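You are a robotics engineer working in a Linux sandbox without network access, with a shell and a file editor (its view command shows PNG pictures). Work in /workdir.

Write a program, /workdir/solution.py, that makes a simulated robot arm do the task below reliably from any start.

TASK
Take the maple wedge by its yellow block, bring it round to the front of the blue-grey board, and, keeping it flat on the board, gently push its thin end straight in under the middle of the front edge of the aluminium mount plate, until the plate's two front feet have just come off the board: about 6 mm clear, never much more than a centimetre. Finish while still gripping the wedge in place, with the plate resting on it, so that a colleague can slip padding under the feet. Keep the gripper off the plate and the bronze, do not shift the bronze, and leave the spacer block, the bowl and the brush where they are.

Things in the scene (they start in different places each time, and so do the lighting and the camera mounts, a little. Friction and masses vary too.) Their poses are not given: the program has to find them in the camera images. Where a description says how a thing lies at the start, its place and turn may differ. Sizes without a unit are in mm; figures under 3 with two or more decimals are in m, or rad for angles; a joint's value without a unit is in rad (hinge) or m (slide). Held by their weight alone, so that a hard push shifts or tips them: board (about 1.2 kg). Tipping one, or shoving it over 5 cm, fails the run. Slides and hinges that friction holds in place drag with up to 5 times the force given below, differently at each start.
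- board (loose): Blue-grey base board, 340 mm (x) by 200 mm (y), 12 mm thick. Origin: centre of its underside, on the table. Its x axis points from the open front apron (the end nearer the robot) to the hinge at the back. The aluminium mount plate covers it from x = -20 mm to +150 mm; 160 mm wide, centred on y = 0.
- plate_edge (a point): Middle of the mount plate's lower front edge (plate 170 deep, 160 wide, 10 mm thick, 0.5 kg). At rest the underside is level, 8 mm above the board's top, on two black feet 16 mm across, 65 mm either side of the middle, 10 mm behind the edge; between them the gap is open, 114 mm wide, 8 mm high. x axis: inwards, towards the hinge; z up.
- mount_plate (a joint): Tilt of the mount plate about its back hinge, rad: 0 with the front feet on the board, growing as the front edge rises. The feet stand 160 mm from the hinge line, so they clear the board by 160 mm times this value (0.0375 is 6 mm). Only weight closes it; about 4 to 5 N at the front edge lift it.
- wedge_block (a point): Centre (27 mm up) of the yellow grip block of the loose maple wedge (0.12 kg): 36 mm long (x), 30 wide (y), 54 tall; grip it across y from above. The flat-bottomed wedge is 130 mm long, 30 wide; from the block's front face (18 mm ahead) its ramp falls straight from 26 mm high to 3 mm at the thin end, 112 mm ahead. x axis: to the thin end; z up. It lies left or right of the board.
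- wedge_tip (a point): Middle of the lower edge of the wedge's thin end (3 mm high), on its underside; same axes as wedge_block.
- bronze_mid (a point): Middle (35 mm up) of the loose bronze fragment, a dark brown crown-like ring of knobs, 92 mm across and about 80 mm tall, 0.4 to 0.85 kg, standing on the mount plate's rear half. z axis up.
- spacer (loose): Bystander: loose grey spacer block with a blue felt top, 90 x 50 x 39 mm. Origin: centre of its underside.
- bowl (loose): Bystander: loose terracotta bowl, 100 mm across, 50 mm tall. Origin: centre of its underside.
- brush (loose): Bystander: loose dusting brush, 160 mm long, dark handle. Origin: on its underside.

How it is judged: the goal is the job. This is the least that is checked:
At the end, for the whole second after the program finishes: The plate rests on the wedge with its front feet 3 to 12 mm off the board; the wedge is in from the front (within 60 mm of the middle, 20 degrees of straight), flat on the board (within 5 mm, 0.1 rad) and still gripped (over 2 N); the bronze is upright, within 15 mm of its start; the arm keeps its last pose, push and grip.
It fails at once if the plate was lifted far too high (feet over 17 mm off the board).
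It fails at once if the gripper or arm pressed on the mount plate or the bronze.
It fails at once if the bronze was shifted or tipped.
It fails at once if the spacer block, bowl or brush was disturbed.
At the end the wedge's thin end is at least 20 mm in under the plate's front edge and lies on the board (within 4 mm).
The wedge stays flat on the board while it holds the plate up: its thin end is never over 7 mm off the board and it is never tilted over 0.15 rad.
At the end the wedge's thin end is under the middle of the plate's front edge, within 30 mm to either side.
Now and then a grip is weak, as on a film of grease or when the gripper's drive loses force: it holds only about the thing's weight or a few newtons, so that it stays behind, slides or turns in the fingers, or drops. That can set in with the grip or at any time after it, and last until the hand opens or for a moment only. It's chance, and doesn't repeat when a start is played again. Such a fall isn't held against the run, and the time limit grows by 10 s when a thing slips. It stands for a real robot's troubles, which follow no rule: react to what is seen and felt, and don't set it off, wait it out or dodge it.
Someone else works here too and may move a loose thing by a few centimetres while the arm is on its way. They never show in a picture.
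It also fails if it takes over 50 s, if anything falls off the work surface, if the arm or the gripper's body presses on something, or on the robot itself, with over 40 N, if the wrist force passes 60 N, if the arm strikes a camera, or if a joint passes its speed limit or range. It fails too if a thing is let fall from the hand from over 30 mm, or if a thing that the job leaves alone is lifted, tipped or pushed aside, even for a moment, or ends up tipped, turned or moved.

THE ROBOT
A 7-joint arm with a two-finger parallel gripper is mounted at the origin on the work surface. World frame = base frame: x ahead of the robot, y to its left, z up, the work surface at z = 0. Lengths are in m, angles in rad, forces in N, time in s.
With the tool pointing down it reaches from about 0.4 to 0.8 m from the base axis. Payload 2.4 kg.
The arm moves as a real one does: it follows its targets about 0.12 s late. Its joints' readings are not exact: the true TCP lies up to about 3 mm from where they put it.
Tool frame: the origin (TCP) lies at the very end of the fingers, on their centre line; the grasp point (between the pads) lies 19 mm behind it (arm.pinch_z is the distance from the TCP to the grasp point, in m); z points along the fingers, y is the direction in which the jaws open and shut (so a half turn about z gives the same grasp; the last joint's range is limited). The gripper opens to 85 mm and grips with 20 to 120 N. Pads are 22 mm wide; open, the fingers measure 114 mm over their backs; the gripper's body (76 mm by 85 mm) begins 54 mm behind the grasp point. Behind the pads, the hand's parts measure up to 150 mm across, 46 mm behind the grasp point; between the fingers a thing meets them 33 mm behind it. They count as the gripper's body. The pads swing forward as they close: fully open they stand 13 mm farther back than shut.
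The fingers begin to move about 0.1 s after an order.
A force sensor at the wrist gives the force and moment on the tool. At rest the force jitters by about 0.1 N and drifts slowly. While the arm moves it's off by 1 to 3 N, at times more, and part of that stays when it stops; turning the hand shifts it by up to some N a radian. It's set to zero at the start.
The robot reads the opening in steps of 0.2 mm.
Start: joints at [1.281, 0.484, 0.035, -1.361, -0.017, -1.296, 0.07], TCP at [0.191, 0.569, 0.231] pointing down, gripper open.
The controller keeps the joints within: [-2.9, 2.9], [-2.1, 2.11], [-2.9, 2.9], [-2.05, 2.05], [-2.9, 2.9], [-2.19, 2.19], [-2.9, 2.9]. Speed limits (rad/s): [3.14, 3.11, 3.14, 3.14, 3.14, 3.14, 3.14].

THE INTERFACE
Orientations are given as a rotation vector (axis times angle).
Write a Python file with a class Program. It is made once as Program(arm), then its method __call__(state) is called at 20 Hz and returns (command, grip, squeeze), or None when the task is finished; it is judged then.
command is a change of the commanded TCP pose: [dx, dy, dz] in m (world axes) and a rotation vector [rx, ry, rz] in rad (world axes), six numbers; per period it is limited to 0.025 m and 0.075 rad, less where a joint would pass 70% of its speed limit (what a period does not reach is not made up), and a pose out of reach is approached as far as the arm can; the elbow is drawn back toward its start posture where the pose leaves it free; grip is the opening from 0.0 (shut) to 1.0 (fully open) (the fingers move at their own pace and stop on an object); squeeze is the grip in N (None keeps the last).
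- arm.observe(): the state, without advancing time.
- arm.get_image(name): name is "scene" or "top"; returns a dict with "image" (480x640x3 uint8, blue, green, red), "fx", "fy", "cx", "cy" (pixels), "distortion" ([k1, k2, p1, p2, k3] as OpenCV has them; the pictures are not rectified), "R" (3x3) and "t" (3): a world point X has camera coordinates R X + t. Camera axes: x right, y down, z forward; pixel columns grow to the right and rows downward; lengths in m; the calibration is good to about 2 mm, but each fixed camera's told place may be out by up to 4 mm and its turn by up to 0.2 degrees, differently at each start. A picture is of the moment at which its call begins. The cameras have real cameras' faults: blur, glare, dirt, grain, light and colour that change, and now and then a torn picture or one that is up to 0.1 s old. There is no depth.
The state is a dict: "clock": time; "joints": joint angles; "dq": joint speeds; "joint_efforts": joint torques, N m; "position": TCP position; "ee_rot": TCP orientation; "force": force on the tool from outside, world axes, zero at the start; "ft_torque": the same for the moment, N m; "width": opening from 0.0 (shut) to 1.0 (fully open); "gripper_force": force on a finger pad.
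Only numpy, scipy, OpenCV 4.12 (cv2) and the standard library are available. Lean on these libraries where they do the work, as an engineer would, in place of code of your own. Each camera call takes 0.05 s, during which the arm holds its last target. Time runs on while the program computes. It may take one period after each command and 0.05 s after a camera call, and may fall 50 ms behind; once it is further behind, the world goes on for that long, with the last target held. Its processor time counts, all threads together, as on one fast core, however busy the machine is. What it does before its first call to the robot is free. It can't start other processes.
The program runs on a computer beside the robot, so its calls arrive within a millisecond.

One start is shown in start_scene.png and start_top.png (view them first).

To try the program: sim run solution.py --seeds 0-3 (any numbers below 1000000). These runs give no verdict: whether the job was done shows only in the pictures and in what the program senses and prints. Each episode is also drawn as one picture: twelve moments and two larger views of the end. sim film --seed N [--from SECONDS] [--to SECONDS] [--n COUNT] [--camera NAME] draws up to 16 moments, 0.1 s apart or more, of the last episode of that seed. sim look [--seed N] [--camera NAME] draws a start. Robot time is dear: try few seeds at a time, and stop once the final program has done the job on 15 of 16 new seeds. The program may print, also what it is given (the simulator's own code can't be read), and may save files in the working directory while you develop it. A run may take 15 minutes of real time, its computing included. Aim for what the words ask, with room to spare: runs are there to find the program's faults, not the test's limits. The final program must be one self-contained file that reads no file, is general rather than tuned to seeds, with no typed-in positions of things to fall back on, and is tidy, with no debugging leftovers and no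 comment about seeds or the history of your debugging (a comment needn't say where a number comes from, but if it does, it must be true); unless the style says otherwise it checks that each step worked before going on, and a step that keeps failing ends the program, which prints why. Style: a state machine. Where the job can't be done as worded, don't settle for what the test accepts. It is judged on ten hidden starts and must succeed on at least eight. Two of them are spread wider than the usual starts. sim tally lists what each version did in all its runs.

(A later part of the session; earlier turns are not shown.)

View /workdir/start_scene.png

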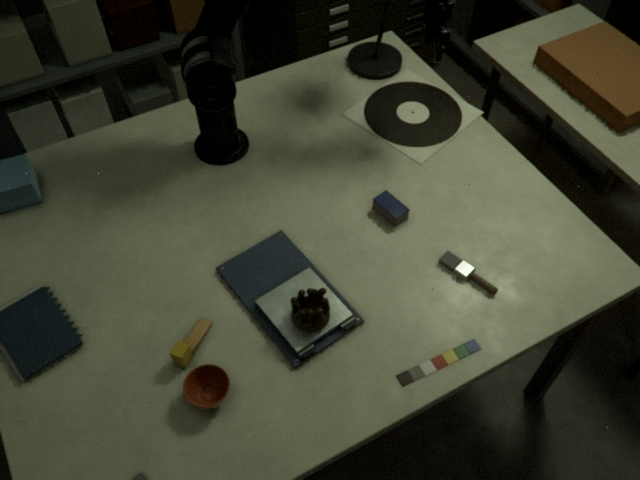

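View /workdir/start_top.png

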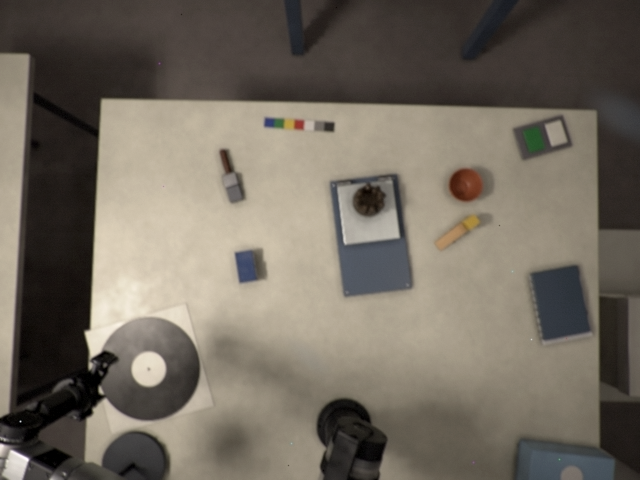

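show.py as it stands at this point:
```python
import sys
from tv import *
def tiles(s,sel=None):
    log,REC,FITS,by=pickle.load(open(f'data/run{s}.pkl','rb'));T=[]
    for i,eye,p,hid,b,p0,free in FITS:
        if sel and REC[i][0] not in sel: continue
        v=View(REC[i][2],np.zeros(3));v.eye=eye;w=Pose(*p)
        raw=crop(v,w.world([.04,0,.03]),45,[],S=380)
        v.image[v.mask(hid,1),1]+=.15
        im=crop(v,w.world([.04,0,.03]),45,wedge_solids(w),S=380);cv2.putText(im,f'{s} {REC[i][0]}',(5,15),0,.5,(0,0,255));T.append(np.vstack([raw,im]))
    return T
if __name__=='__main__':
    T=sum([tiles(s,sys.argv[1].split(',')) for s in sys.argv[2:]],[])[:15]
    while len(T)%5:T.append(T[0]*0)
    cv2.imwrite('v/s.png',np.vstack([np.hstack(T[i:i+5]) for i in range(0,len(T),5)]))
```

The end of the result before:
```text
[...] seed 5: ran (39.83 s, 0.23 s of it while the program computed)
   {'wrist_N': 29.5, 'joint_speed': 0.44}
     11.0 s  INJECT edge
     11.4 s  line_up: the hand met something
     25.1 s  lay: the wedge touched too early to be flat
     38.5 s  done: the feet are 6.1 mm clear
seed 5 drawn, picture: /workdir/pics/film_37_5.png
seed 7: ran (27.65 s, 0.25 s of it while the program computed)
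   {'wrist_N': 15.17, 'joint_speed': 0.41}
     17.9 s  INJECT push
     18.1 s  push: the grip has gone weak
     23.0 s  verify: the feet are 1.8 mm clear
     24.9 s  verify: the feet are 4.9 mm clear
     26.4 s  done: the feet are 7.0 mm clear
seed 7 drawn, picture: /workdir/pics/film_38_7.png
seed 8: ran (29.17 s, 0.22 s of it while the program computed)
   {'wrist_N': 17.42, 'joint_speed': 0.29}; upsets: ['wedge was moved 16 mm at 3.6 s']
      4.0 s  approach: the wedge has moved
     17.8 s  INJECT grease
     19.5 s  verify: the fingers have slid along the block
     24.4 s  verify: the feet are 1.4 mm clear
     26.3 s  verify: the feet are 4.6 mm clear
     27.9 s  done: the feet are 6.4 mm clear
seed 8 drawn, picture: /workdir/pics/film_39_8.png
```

```bash
cd /workdir; for m in rim edge push grease; do echo == $m; sed -n '/INJECT/,$p' inj_$m.log | cut -c1-135; done; python3 show.py release,grasp,lift,verify 1 8; sim film --seed 1 --from 10 --to 22 --n 12
```

View /workdir/v/s.png

```text
== rim
     10.3 s  INJECT rim
     10.4 s  line_up: the grip has gone weak
     10.4 > put_down [411.7   6.7  59.5] yaw 0.27 lean -0.00 w 32.8 gf 0 q7 -0.42 q4 -2.01 ('depth -15.8 F', array([-2.4,  0.9, -0.3]))
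     11.7 > release [422.  -29.1  59.7] yaw 0.27 lean -0.00 w 29.7 gf 58 q7 -0.50 q4 -1.98 ('depth -15.3 F', array([-4.8,  3.8, 18.2]))
          B [579.5 -46.5] 0.269 lift -1.6 q 0.99
          W 1 xyyw [422.6 -24.7  12. ] d [2.6 1.5 0. ] yaw 0.38 dy 0.109 pitch 0.000 q 0.95
     13.1 > approach [421.6 -28.9 107.3] yaw 0.27 lean -0.00 w 66.1 gf 0 q7 -0.46 q4 -1.95 ('depth -15.6 F', array([-2.4,  0.9, -0.1]))
          B [579.5 -46.4] 0.269 lift -1.8 q 0.99
          W 1 xyyw [422.5 -24.4  12. ] d [-0.1  0.3  0. ] yaw 0.37 dy -0.004 pitch 0.000 q 0.92
     14.0 > grasp [422.9 -24.3 107.5] yaw 0.38 lean -0.00 w 66.1 gf 0 q7 -0.54 q4 -1.95 ('depth -13.7 F', array([-2.1,  0.7, -0.3]))
          W 1 xy [419.  -19.5  12.6] d [-4.   4.7  0. ] yaw 0.37 dy 0.000 pitch 0.000 q 0.86
     16.1 > lift [422.9 -24.1  43.6] yaw 0.37 lean -0.00 w 29.1 gf 67 q7 -0.60 q4 -1.99 ('depth -13.5 F', array([ 4.2, -2. ,  0.8]))
          W 1 xy [428.8 -25.   28.3] d [10.2 -5.7  0. ] yaw 0.37 dy 0.000 pitch 0.000 q 0.87
     17.1 s  lift: the wedge did not come up with the hand
     17.1 > put_down [422.6 -24.   59.3] yaw 0.37 lean -0.00 w 29.7 gf 9 q7 -0.59 q4 -1.98 ('depth -13.8 F', array([-0.1,  0.1, -0.9]))
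     18.5 > release [422.6 -24.1  47.2] yaw 0.37 lean -0.00 w 29.9 gf 9 q7 -0.60 q4 -1.99 ('depth -13.8 F', array([-0.2, -0.3,  0.8]))
          B [579.6 -46.4] 0.269 lift -1.7 q 0.98
          W 1 xyyw [420.6 -20.9  12. ] d [-8.3  4.3  0. ] yaw 0.39 dy 0.018 pitch 0.000 q 0.91
     20.0 > approach [422.5 -23.9 107.2] yaw 0.37 lean -0.00 w 66.1 gf 0 q7 -0.55 q4 -1.95 ('depth -14.1 F', array([-0.1,  0. , -0.3]))
          B [579.5 -46.5] 0.269 lift -1.7 q 0.97
          W 1 xyyw [420.7 -20.7  12. ] d [0.2 0.1 0. ] yaw 0.39 dy -0.000 pitch 0.000 q 0.91
     20.8 > grasp [420.8 -21.  107.6] yaw 0.39 lean -0.00 w 66.1 gf 0 q7 -0.55 q4 -1.95 ('depth -15.1 F', array([-0.1, -0.2,  0.1]))
          W 1 xy [420.1 -17.9  12.7] d [-1.1  2.6  0. ] yaw 0.39 dy 0.000 pitch 0.000 q 0.84
     23.0 > lift [421.2 -20.5  43.7] yaw 0.39 lean -0.00 w 29.5 gf 58 q7 -0.62 q4 -2.00 ('depth -14.5 F', array([-0.5, -0.2, 18.4]))
          W 1 xy [420.2 -17.9  28.3] d [ 0.5 -0.3  0. ] yaw 0.39 dy 0.000 pitch 0.000 q 0.88
     24.0 > line_up [420.8 -20.2  59.3] yaw 0.39 lean -0.00 w 29.5 gf 58 q7 -0.61 q4 -1.99 ('depth -14.9 F', array([ 0.1, -0.1, -1.5]))
          B [579.4 -46.4] 0.268 lift -1.9 q 0.99
          W 1 xy [435.9 -82.4  28.4] d [-0.3  0.7  0. ] yaw 0.27 dy 0.000 pitch 0.000 q 0.94
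          W 1 xypt [433.7 -81.9  28.4] d [-2.2  0.5  0. ] yaw 0.27 dy 0.000 pitch 0.033 q 0.94
     25.3 > lay [436.8 -85.5  59.4] yaw 0.27 lean -0.00 w 29.5 gf 58 q7 -0.65 q4 -1.92 ('depth -15.8 F', array([-0.3,  0.4, -1.1]))
     27.3 > push [437.  -85.5  43.8] yaw 0.27 lean -0.00 w 29.5 gf 59 q7 -0.66 q4 -1.92 ('depth -15.6 F', array([-1. ,  0.9,  7.8]))
     31.9 > verify [498.9 -68.7  43.9] yaw 0.27 lean -0.00 w 29.5 gf 58 q7 -0.51 q4 -1.79 ('depth 48.5 F', array([-3.8, -0.5,  1.8]))
          B [579.5 -46.4] 0.269 lift 3.4 q 0.96
          W 1 xy [495.7 -65.2  12.9] d [-2.2  0.4  0. ] yaw 0.27 dy 0.000 pitch 0.000 q 0.95
     32.2 s  done: the feet are 5.5 mm clear
    KEY 781666
seed 1 drawn, picture: /workdir/pics/film_36_1.png
1 run
== edge
     11.0 s  INJECT edge
     11.4 s  line_up: the hand met something
     11.4 > put_down [ 383.3 -103.8   59.9] yaw -0.12 lean -0.00 w 29.3 gf 56 q7 -0.32 q4 -2.05 ('depth -15.6 F', array([-0.3,  3.6,  3
     12.6 > release [ 381.4 -119.9   59.7] yaw -0.12 lean -0.00 w 29.3 gf 58 q7 -0.37 q4 -2.04 ('depth -15.5 F', array([-5.1,  3.8, 22.
          B [544.   -6.7] -0.125 lift 0.5 q 0.75
          W 1 xyyw [ 384.4 -120.4    0. ] d [ 2.7 -0.4  0. ] yaw -0.24 dy -0.116 pitch 0.000 q 0.93
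     14.0 > approach [ 381.6 -119.5   95.4] yaw -0.12 lean -0.00 w 66.1 gf 0 q7 -0.33 q4 -2.01 ('depth -15.1 F', array([-0.1,  3.6, -0.
          B [544.1  -6.8] -0.125 lift 0.5 q 0.73
          W 1 xyyw [ 384.6 -120.5    0. ] d [ 0.2 -0.2  0. ] yaw -0.23 dy 0.004 pitch 0.000 q 0.94
     14.8 > grasp [ 384.5 -120.1   95.3] yaw -0.24 lean -0.00 w 66.1 gf 0 q7 -0.23 q4 -2.00 ('depth -12.9 F', array([-0.2,  3.3,  0. ])
          W 1 xy [ 383.8 -119.2    0.6] d [-1.3  1.1  0. ] yaw -0.23 dy 0.000 pitch 0.000 q 0.91
     17.0 > lift [ 385.  -120.3   31.6] yaw -0.23 lean -0.00 w 29.3 gf 60 q7 -0.34 q4 -2.03 ('depth -12.3 F', array([-1.1,  0.4, 18.8])
          W 1 xy [ 384.8 -119.3   28.2] d [ 1.4 -0.3  0. ] yaw -0.23 dy 0.000 pitch 0.000 q 0.90
     18.1 > carry [ 384.7 -120.1   59.2] yaw -0.23 lean -0.00 w 29.3 gf 64 q7 -0.30 q4 -2.01 ('depth -12.7 F', array([-0. ,  0.1, -1.3]
          plan [ 38.5 -12.  -23.5] [ 38.2 -18.9 -15.3] [ 37.9 -13.7 -12.5] False
          B [544.   -6.8] -0.126 lift 0.4 q 0.75
          W 1 xy [ 379.4 -137.    28.3] d [ 0.9 -0.7  0. ] yaw -0.13 dy 0.000 pitch 0.000 q 0.93
          W 1 xypt [ 381.1 -137.4   28.3] d [ 1.7 -0.4  0. ] yaw -0.13 dy 0.000 pitch -0.028 q 0.93
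     21.1 > line_up [ 378.4 -137.    59.3] yaw -0.13 lean -0.00 w 29.3 gf 65 q7 -0.46 q4 -2.01 ('depth -16.0 F', array([-0.3,  0.2, -1.
          B [543.8  -6.6] -0.127 lift 0.3 q 0.79
          W 1 xy [398.9  12.3  28.4] d [0.7 0.8 0. ] yaw -0.13 dy 0.000 pitch 0.000 q 0.93
          W 1 xypt [402.4  11.2  28.4] d [ 3.5 -1.1  0. ] yaw -0.13 dy 0.000 pitch -0.052 q 0.93
     23.6 > lay [397.2  11.5  59.4] yaw -0.13 lean -0.00 w 29.3 gf 65 q7 -0.12 q4 -2.02 ('depth -15.8 F', array([-0.4,  0.2, -1.1]))
     25.1 s  lay: the wedge touched too early to be flat
     25.1 > put_down [397.4  12.1  46.5] yaw -0.13 lean -0.00 w 29.3 gf 69 q7 -0.14 q4 -2.02 ('depth -15.6 F', array([-2.9,  2.2, 32.5]
     25.3 > release [397.4  12.1  46.6] yaw -0.13 lean -0.00 w 29.3 gf 68 q7 -0.14 q4 -2.02 ('depth -15.6 F', array([-1.8,  0.1, 24.8])
          B [543.9  -6.6] -0.127 lift 0.2 q 0.78
          W 1 xyyw [397.6  12.4  12. ] d [-1.5 -0.5  0. ] yaw -0.11 dy 0.019 pitch 0.000 q 0.94
     26.8 > approach [397.2  12.3 107.1] yaw -0.13 lean -0.00 w 66.1 gf 0 q7 -0.06 q4 -1.98 ('depth -16.0 F', array([-0.1,  0.1,  1.2])
          B [544.   -6.6] -0.127 lift 0.3 q 0.77
          W 1 xyyw [397.7  12.5  12. ] d [0. 0. 0.] yaw -0.10 dy 0.001 pitch 0.000 q 0.95
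     27.6 > grasp [397.7  12.7 107.4] yaw -0.11 lean -0.00 w 66.1 gf 0 q7 -0.07 q4 -1.98 ('depth -15.6 F', array([0.1, 0.2, 1.1]))
          W 1 xy [398.   13.6  12.6] d [-0.2  0.8  0. ] yaw -0.10 dy 0.000 pitch 0.000 q 0.93
     29.8 > lift [398.1  12.8  43.6] yaw -0.10 lean -0.00 w 29.3 gf 59 q7 -0.18 q4 -2.02 ('depth -15.2 F', array([-1. ,  0. , 19.3]))
          W 1 xy [397.3  13.5  28.3] d [-0.2 -0.2  0. ] yaw -0.10 dy 0.000 pitch 0.000 q 0.93
     30.8 > line_up [397.7  13.   59.3] yaw -0.10 lean -0.00 w 29.3 gf 59 q7 -0.16 q4 -2.01 ('depth -15.6 F', array([ 0. ,  0. , -1.3])
          B [543.8  -6.6] -0.127 lift 0.3 q 0.79
          W 1 xy [396.9  13.   28.5] d [-0.1  0.   0. ] yaw -0.13 dy 0.000 pitch 0.000 q 0.93
          W 1 xypt [396.6  13.1  28.5] d [-0.4  0.1  0. ] yaw -0.13 dy 0.000 pitch 0.005 q 0.93
     31.6 > lay [397.4  12.4  59.5] yaw -0.13 lean -0.00 w 29.3 gf 59 q7 -0.14 q4 -2.01 ('depth -15.6 F', array([-0.1, -0.2, -1.4]))
     33.6 > push [397.4  12.4  43.7] yaw -0.13 lean -0.00 w 29.3 gf 60 q7 -0.17 q4 -2.01 ('depth -15.7 F', array([-1.8,  0.5, 11.3]))
     38.2 > verify [461.6   4.3  43.9] yaw -0.13 lean -0.00 w 29.3 gf 59 q7 -0.14 q4 -1.85 ('depth 49.1 F', array([-3.1, -0.5,  1.2]))
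          B [543.9  -6.6] -0.126 lift 6.3 q 0.79
          W 1 xy [460.9   5.7  12.9] d [-0.2  0.9  0. ] yaw -0.13 dy 0.000 pitch 0.000 q 0.93
     38.5 s  done: the feet are 6.1 mm clear
    KEY 656023
seed 5 drawn, picture: /workdir/pics/film_37_5.png
1 run
== push
     17.9 s  INJECT push
     18.1 s  push: the grip has gone weak
     18.1 > put_down [377.9  -9.   43.5] yaw -0.17 lean 0.18 w 32.8 gf 0 q7 -0.20 q4 -1.93 ('depth 30.2 F', array([-0.7, -0.1,  0.8]))
     18.3 > release [380.1  -9.3  43.6] yaw -0.17 lean 0.18 w 33.0 gf 0 q7 -0.20 q4 -1.92 ('depth 32.5 F', array([-0.2, -0.4,  1.1]))
          B [477.7 -26. ] -0.166 lift 1.2 q 0.82
          W 1 xyyw [380.  -8.  12.] d [-2.7 -1.7  0. ] yaw -0.12 dy 0.050 pitch 0.000 q 0.96
     19.8 > approach [379.1  -9.3 107.3] yaw -0.17 lean 0.18 w 66.1 gf 0 q7 -0.14 q4 -1.88 ('depth 32.0 F', array([-0.2, -0.3,  0.9]))
          B [477.8 -26. ] -0.166 lift 1.4 q 0.82
          W 1 xyyw [380.  -8.  12.] d [-0. -0.  0.] yaw -0.12 dy 0.000 pitch 0.000 q 0.96
     20.6 > grasp [379.7  -7.6 107.4] yaw -0.17 lean 0.18 w 66.1 gf 0 q7 -0.13 q4 -1.88 ('depth 32.2 F', array([-0.1, -0.3,  1.3]))
          W 1 xy [379.3  -5.1  12.6] d [-0.9  2.5  0. ] yaw -0.17 dy 0.000 pitch 0.000 q 0.96
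     22.8 > verify [380.2  -7.7  43.6] yaw -0.17 lean 0.18 w 29.3 gf 60 q7 -0.19 q4 -1.92 ('depth 32.7 F', array([ 0.6,  0.8, 15.1]))
          B [477.8 -26. ] -0.166 lift 1.3 q 0.81
          W 1 xy [379.3  -5.   12.6] d [-0.   0.1  0. ] yaw -0.17 dy 0.000 pitch 0.000 q 0.96
     23.0 s  verify: the feet are 1.8 mm clear
     23.0 > push [380.2  -7.7  43.6] yaw -0.17 lean 0.18 w 29.3 gf 60 q7 -0.19 q4 -1.92 ('depth 32.7 F', array([ 0.5,  0.7, 15.1]))
     24.8 > verify [393.9 -10.   43.7] yaw -0.17 lean 0.18 w 29.3 gf 59 q7 -0.18 q4 -1.89 ('depth 46.6 F', array([-5.8, -0.1,  9. ]))
          B [477.8 -26. ] -0.166 lift 4.2 q 0.81
          W 1 xy [393.3  -7.4  12.7] d [ 0.3 -0.1  0. ] yaw -0.17 dy 0.000 pitch 0.000 q 0.96
     24.9 s  verify: the feet are 4.9 mm clear
     24.9 > push [393.9 -10.   43.7] yaw -0.17 lean 0.18 w 29.3 gf 59 q7 -0.18 q4 -1.89 ('depth 46.6 F', array([-5.3, -0.5,  6.7]))
     26.1 > verify [402.5 -11.4  44.2] yaw -0.17 lean 0.18 w 29.3 gf 59 q7 -0.16 q4 -1.87 ('depth 55.3 F', array([-2.5, -0.3, -5.3]))
          B [477.8 -26. ] -0.167 lift 6.4 q 0.81
          W 1 xy [402.2  -8.7  13.3] d [-0.1  0.   0. ] yaw -0.17 dy 0.000 pitch 0.000 q 0.96
     26.4 s  done: the feet are 7.0 mm clear
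    KEY 639697
seed 7 drawn, picture: /workdir/pics/film_38_7.png
1 run
== grease
     17.8 s  INJECT grease
     19.4 > verify [396.5   9.2  43.6] yaw 0.17 lean 0.15 w 29.1 gf 59 q7 -0.45 q4 -1.90 ('depth 41.5 F', array([-1.8, -0.2,  6.2]))
          B [485.5  25.2] 0.168 lift -0.0 q 0.95
          W 1 xy [395.7   7.   12.6] d [-7.3 -0.9  0. ] yaw 0.17 dy 0.000 pitch 0.000 q 0.97
     19.5 s  verify: the fingers have slid along the block
     19.5 > release [396.5   9.2  43.6] yaw 0.17 lean 0.15 w 29.1 gf 59 q7 -0.45 q4 -1.90 ('depth 41.6 F', array([-1.8, -0.3,  6.1]))
          B [485.5  25.2] 0.169 lift -0.4 q 0.92
          W 1 xyyw [382.4   6.5  12. ] d [3.5 2.4 0. ] yaw 0.15 dy -0.017 pitch 0.000 q 0.96
     21.1 > approach [396.8   9.  107.6] yaw 0.17 lean 0.15 w 66.1 gf 0 q7 -0.38 q4 -1.86 ('depth 41.9 F', array([-0.3, -0.1,  1.2]))
          B [485.5  25.2] 0.169 lift -0.4 q 0.92
          W 1 xyyw [385.2   6.4  12. ] d [ 2.8 -0.2  0. ] yaw 0.16 dy 0.007 pitch 0.000 q 0.96
     22.0 > grasp [382.6   7.2 107.3] yaw 0.17 lean 0.15 w 66.1 gf 0 q7 -0.37 q4 -1.90 ('depth 27.5 F', array([-0.1, -0.2,  1.4]))
          W 1 xy [385.8   6.1  12.6] d [ 0.3 -0.6  0. ] yaw 0.17 dy 0.000 pitch 0.000 q 0.97
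     24.1 > verify [385.5   6.7  43.6] yaw 0.17 lean 0.15 w 29.3 gf 59 q7 -0.43 q4 -1.93 ('depth 30.3 F', array([-0.1, -0.5, 17.4]))
          B [485.6  25.2] 0.168 lift 0.2 q 0.94
          W 1 xy [385.9   6.1  12.6] d [ 0.1 -0.   0. ] yaw 0.17 dy 0.000 pitch 0.000 q 0.97
     24.4 s  verify: the feet are 1.4 mm clear
     24.4 > push [385.5   6.7  43.6] yaw 0.17 lean 0.15 w 29.3 gf 59 q7 -0.43 q4 -1.93 ('depth 30.3 F', array([-0.1, -0.3, 17.4]))
     26.2 > verify [401.4   9.6  43.7] yaw 0.17 lean 0.15 w 29.3 gf 59 q7 -0.42 q4 -1.89 ('depth 46.5 F', array([-3.5,  0.2,  2. ]))
          B [485.4  25.3] 0.169 lift 3.1 q 0.93
          W 1 xy [401.9   9.   12.7] d [-0.1  0.   0. ] yaw 0.17 dy 0.000 pitch 0.000 q 0.96
     26.3 s  verify: the feet are 4.6 mm clear
     26.3 > push [401.6   9.5  43.7] yaw 0.17 lean 0.15 w 29.3 gf 59 q7 -0.42 q4 -1.89 ('depth 46.7 F', array([-3.8,  0.6,  4.8]))
     27.6 > verify [410.1  10.8  43.8] yaw 0.17 lean 0.15 w 29.3 gf 60 q7 -0.40 q4 -1.87 ('depth 55.3 F', array([-2.7, -0. , -2.2]))
          B [485.5  25.4] 0.169 lift 4.8 q 0.93
          W 1 xy [410.5  10.4  12.8] d [-0.2  0.1  0. ] yaw 0.17 dy 0.000 pitch 0.000 q 0.96
     27.9 s  done: the feet are 6.4 mm clear
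    KEY 352723
seed 8 drawn, picture: /workdir/pics/film_39_8.png
1 run
picture: /workdir/pics/part_0_1.png
```

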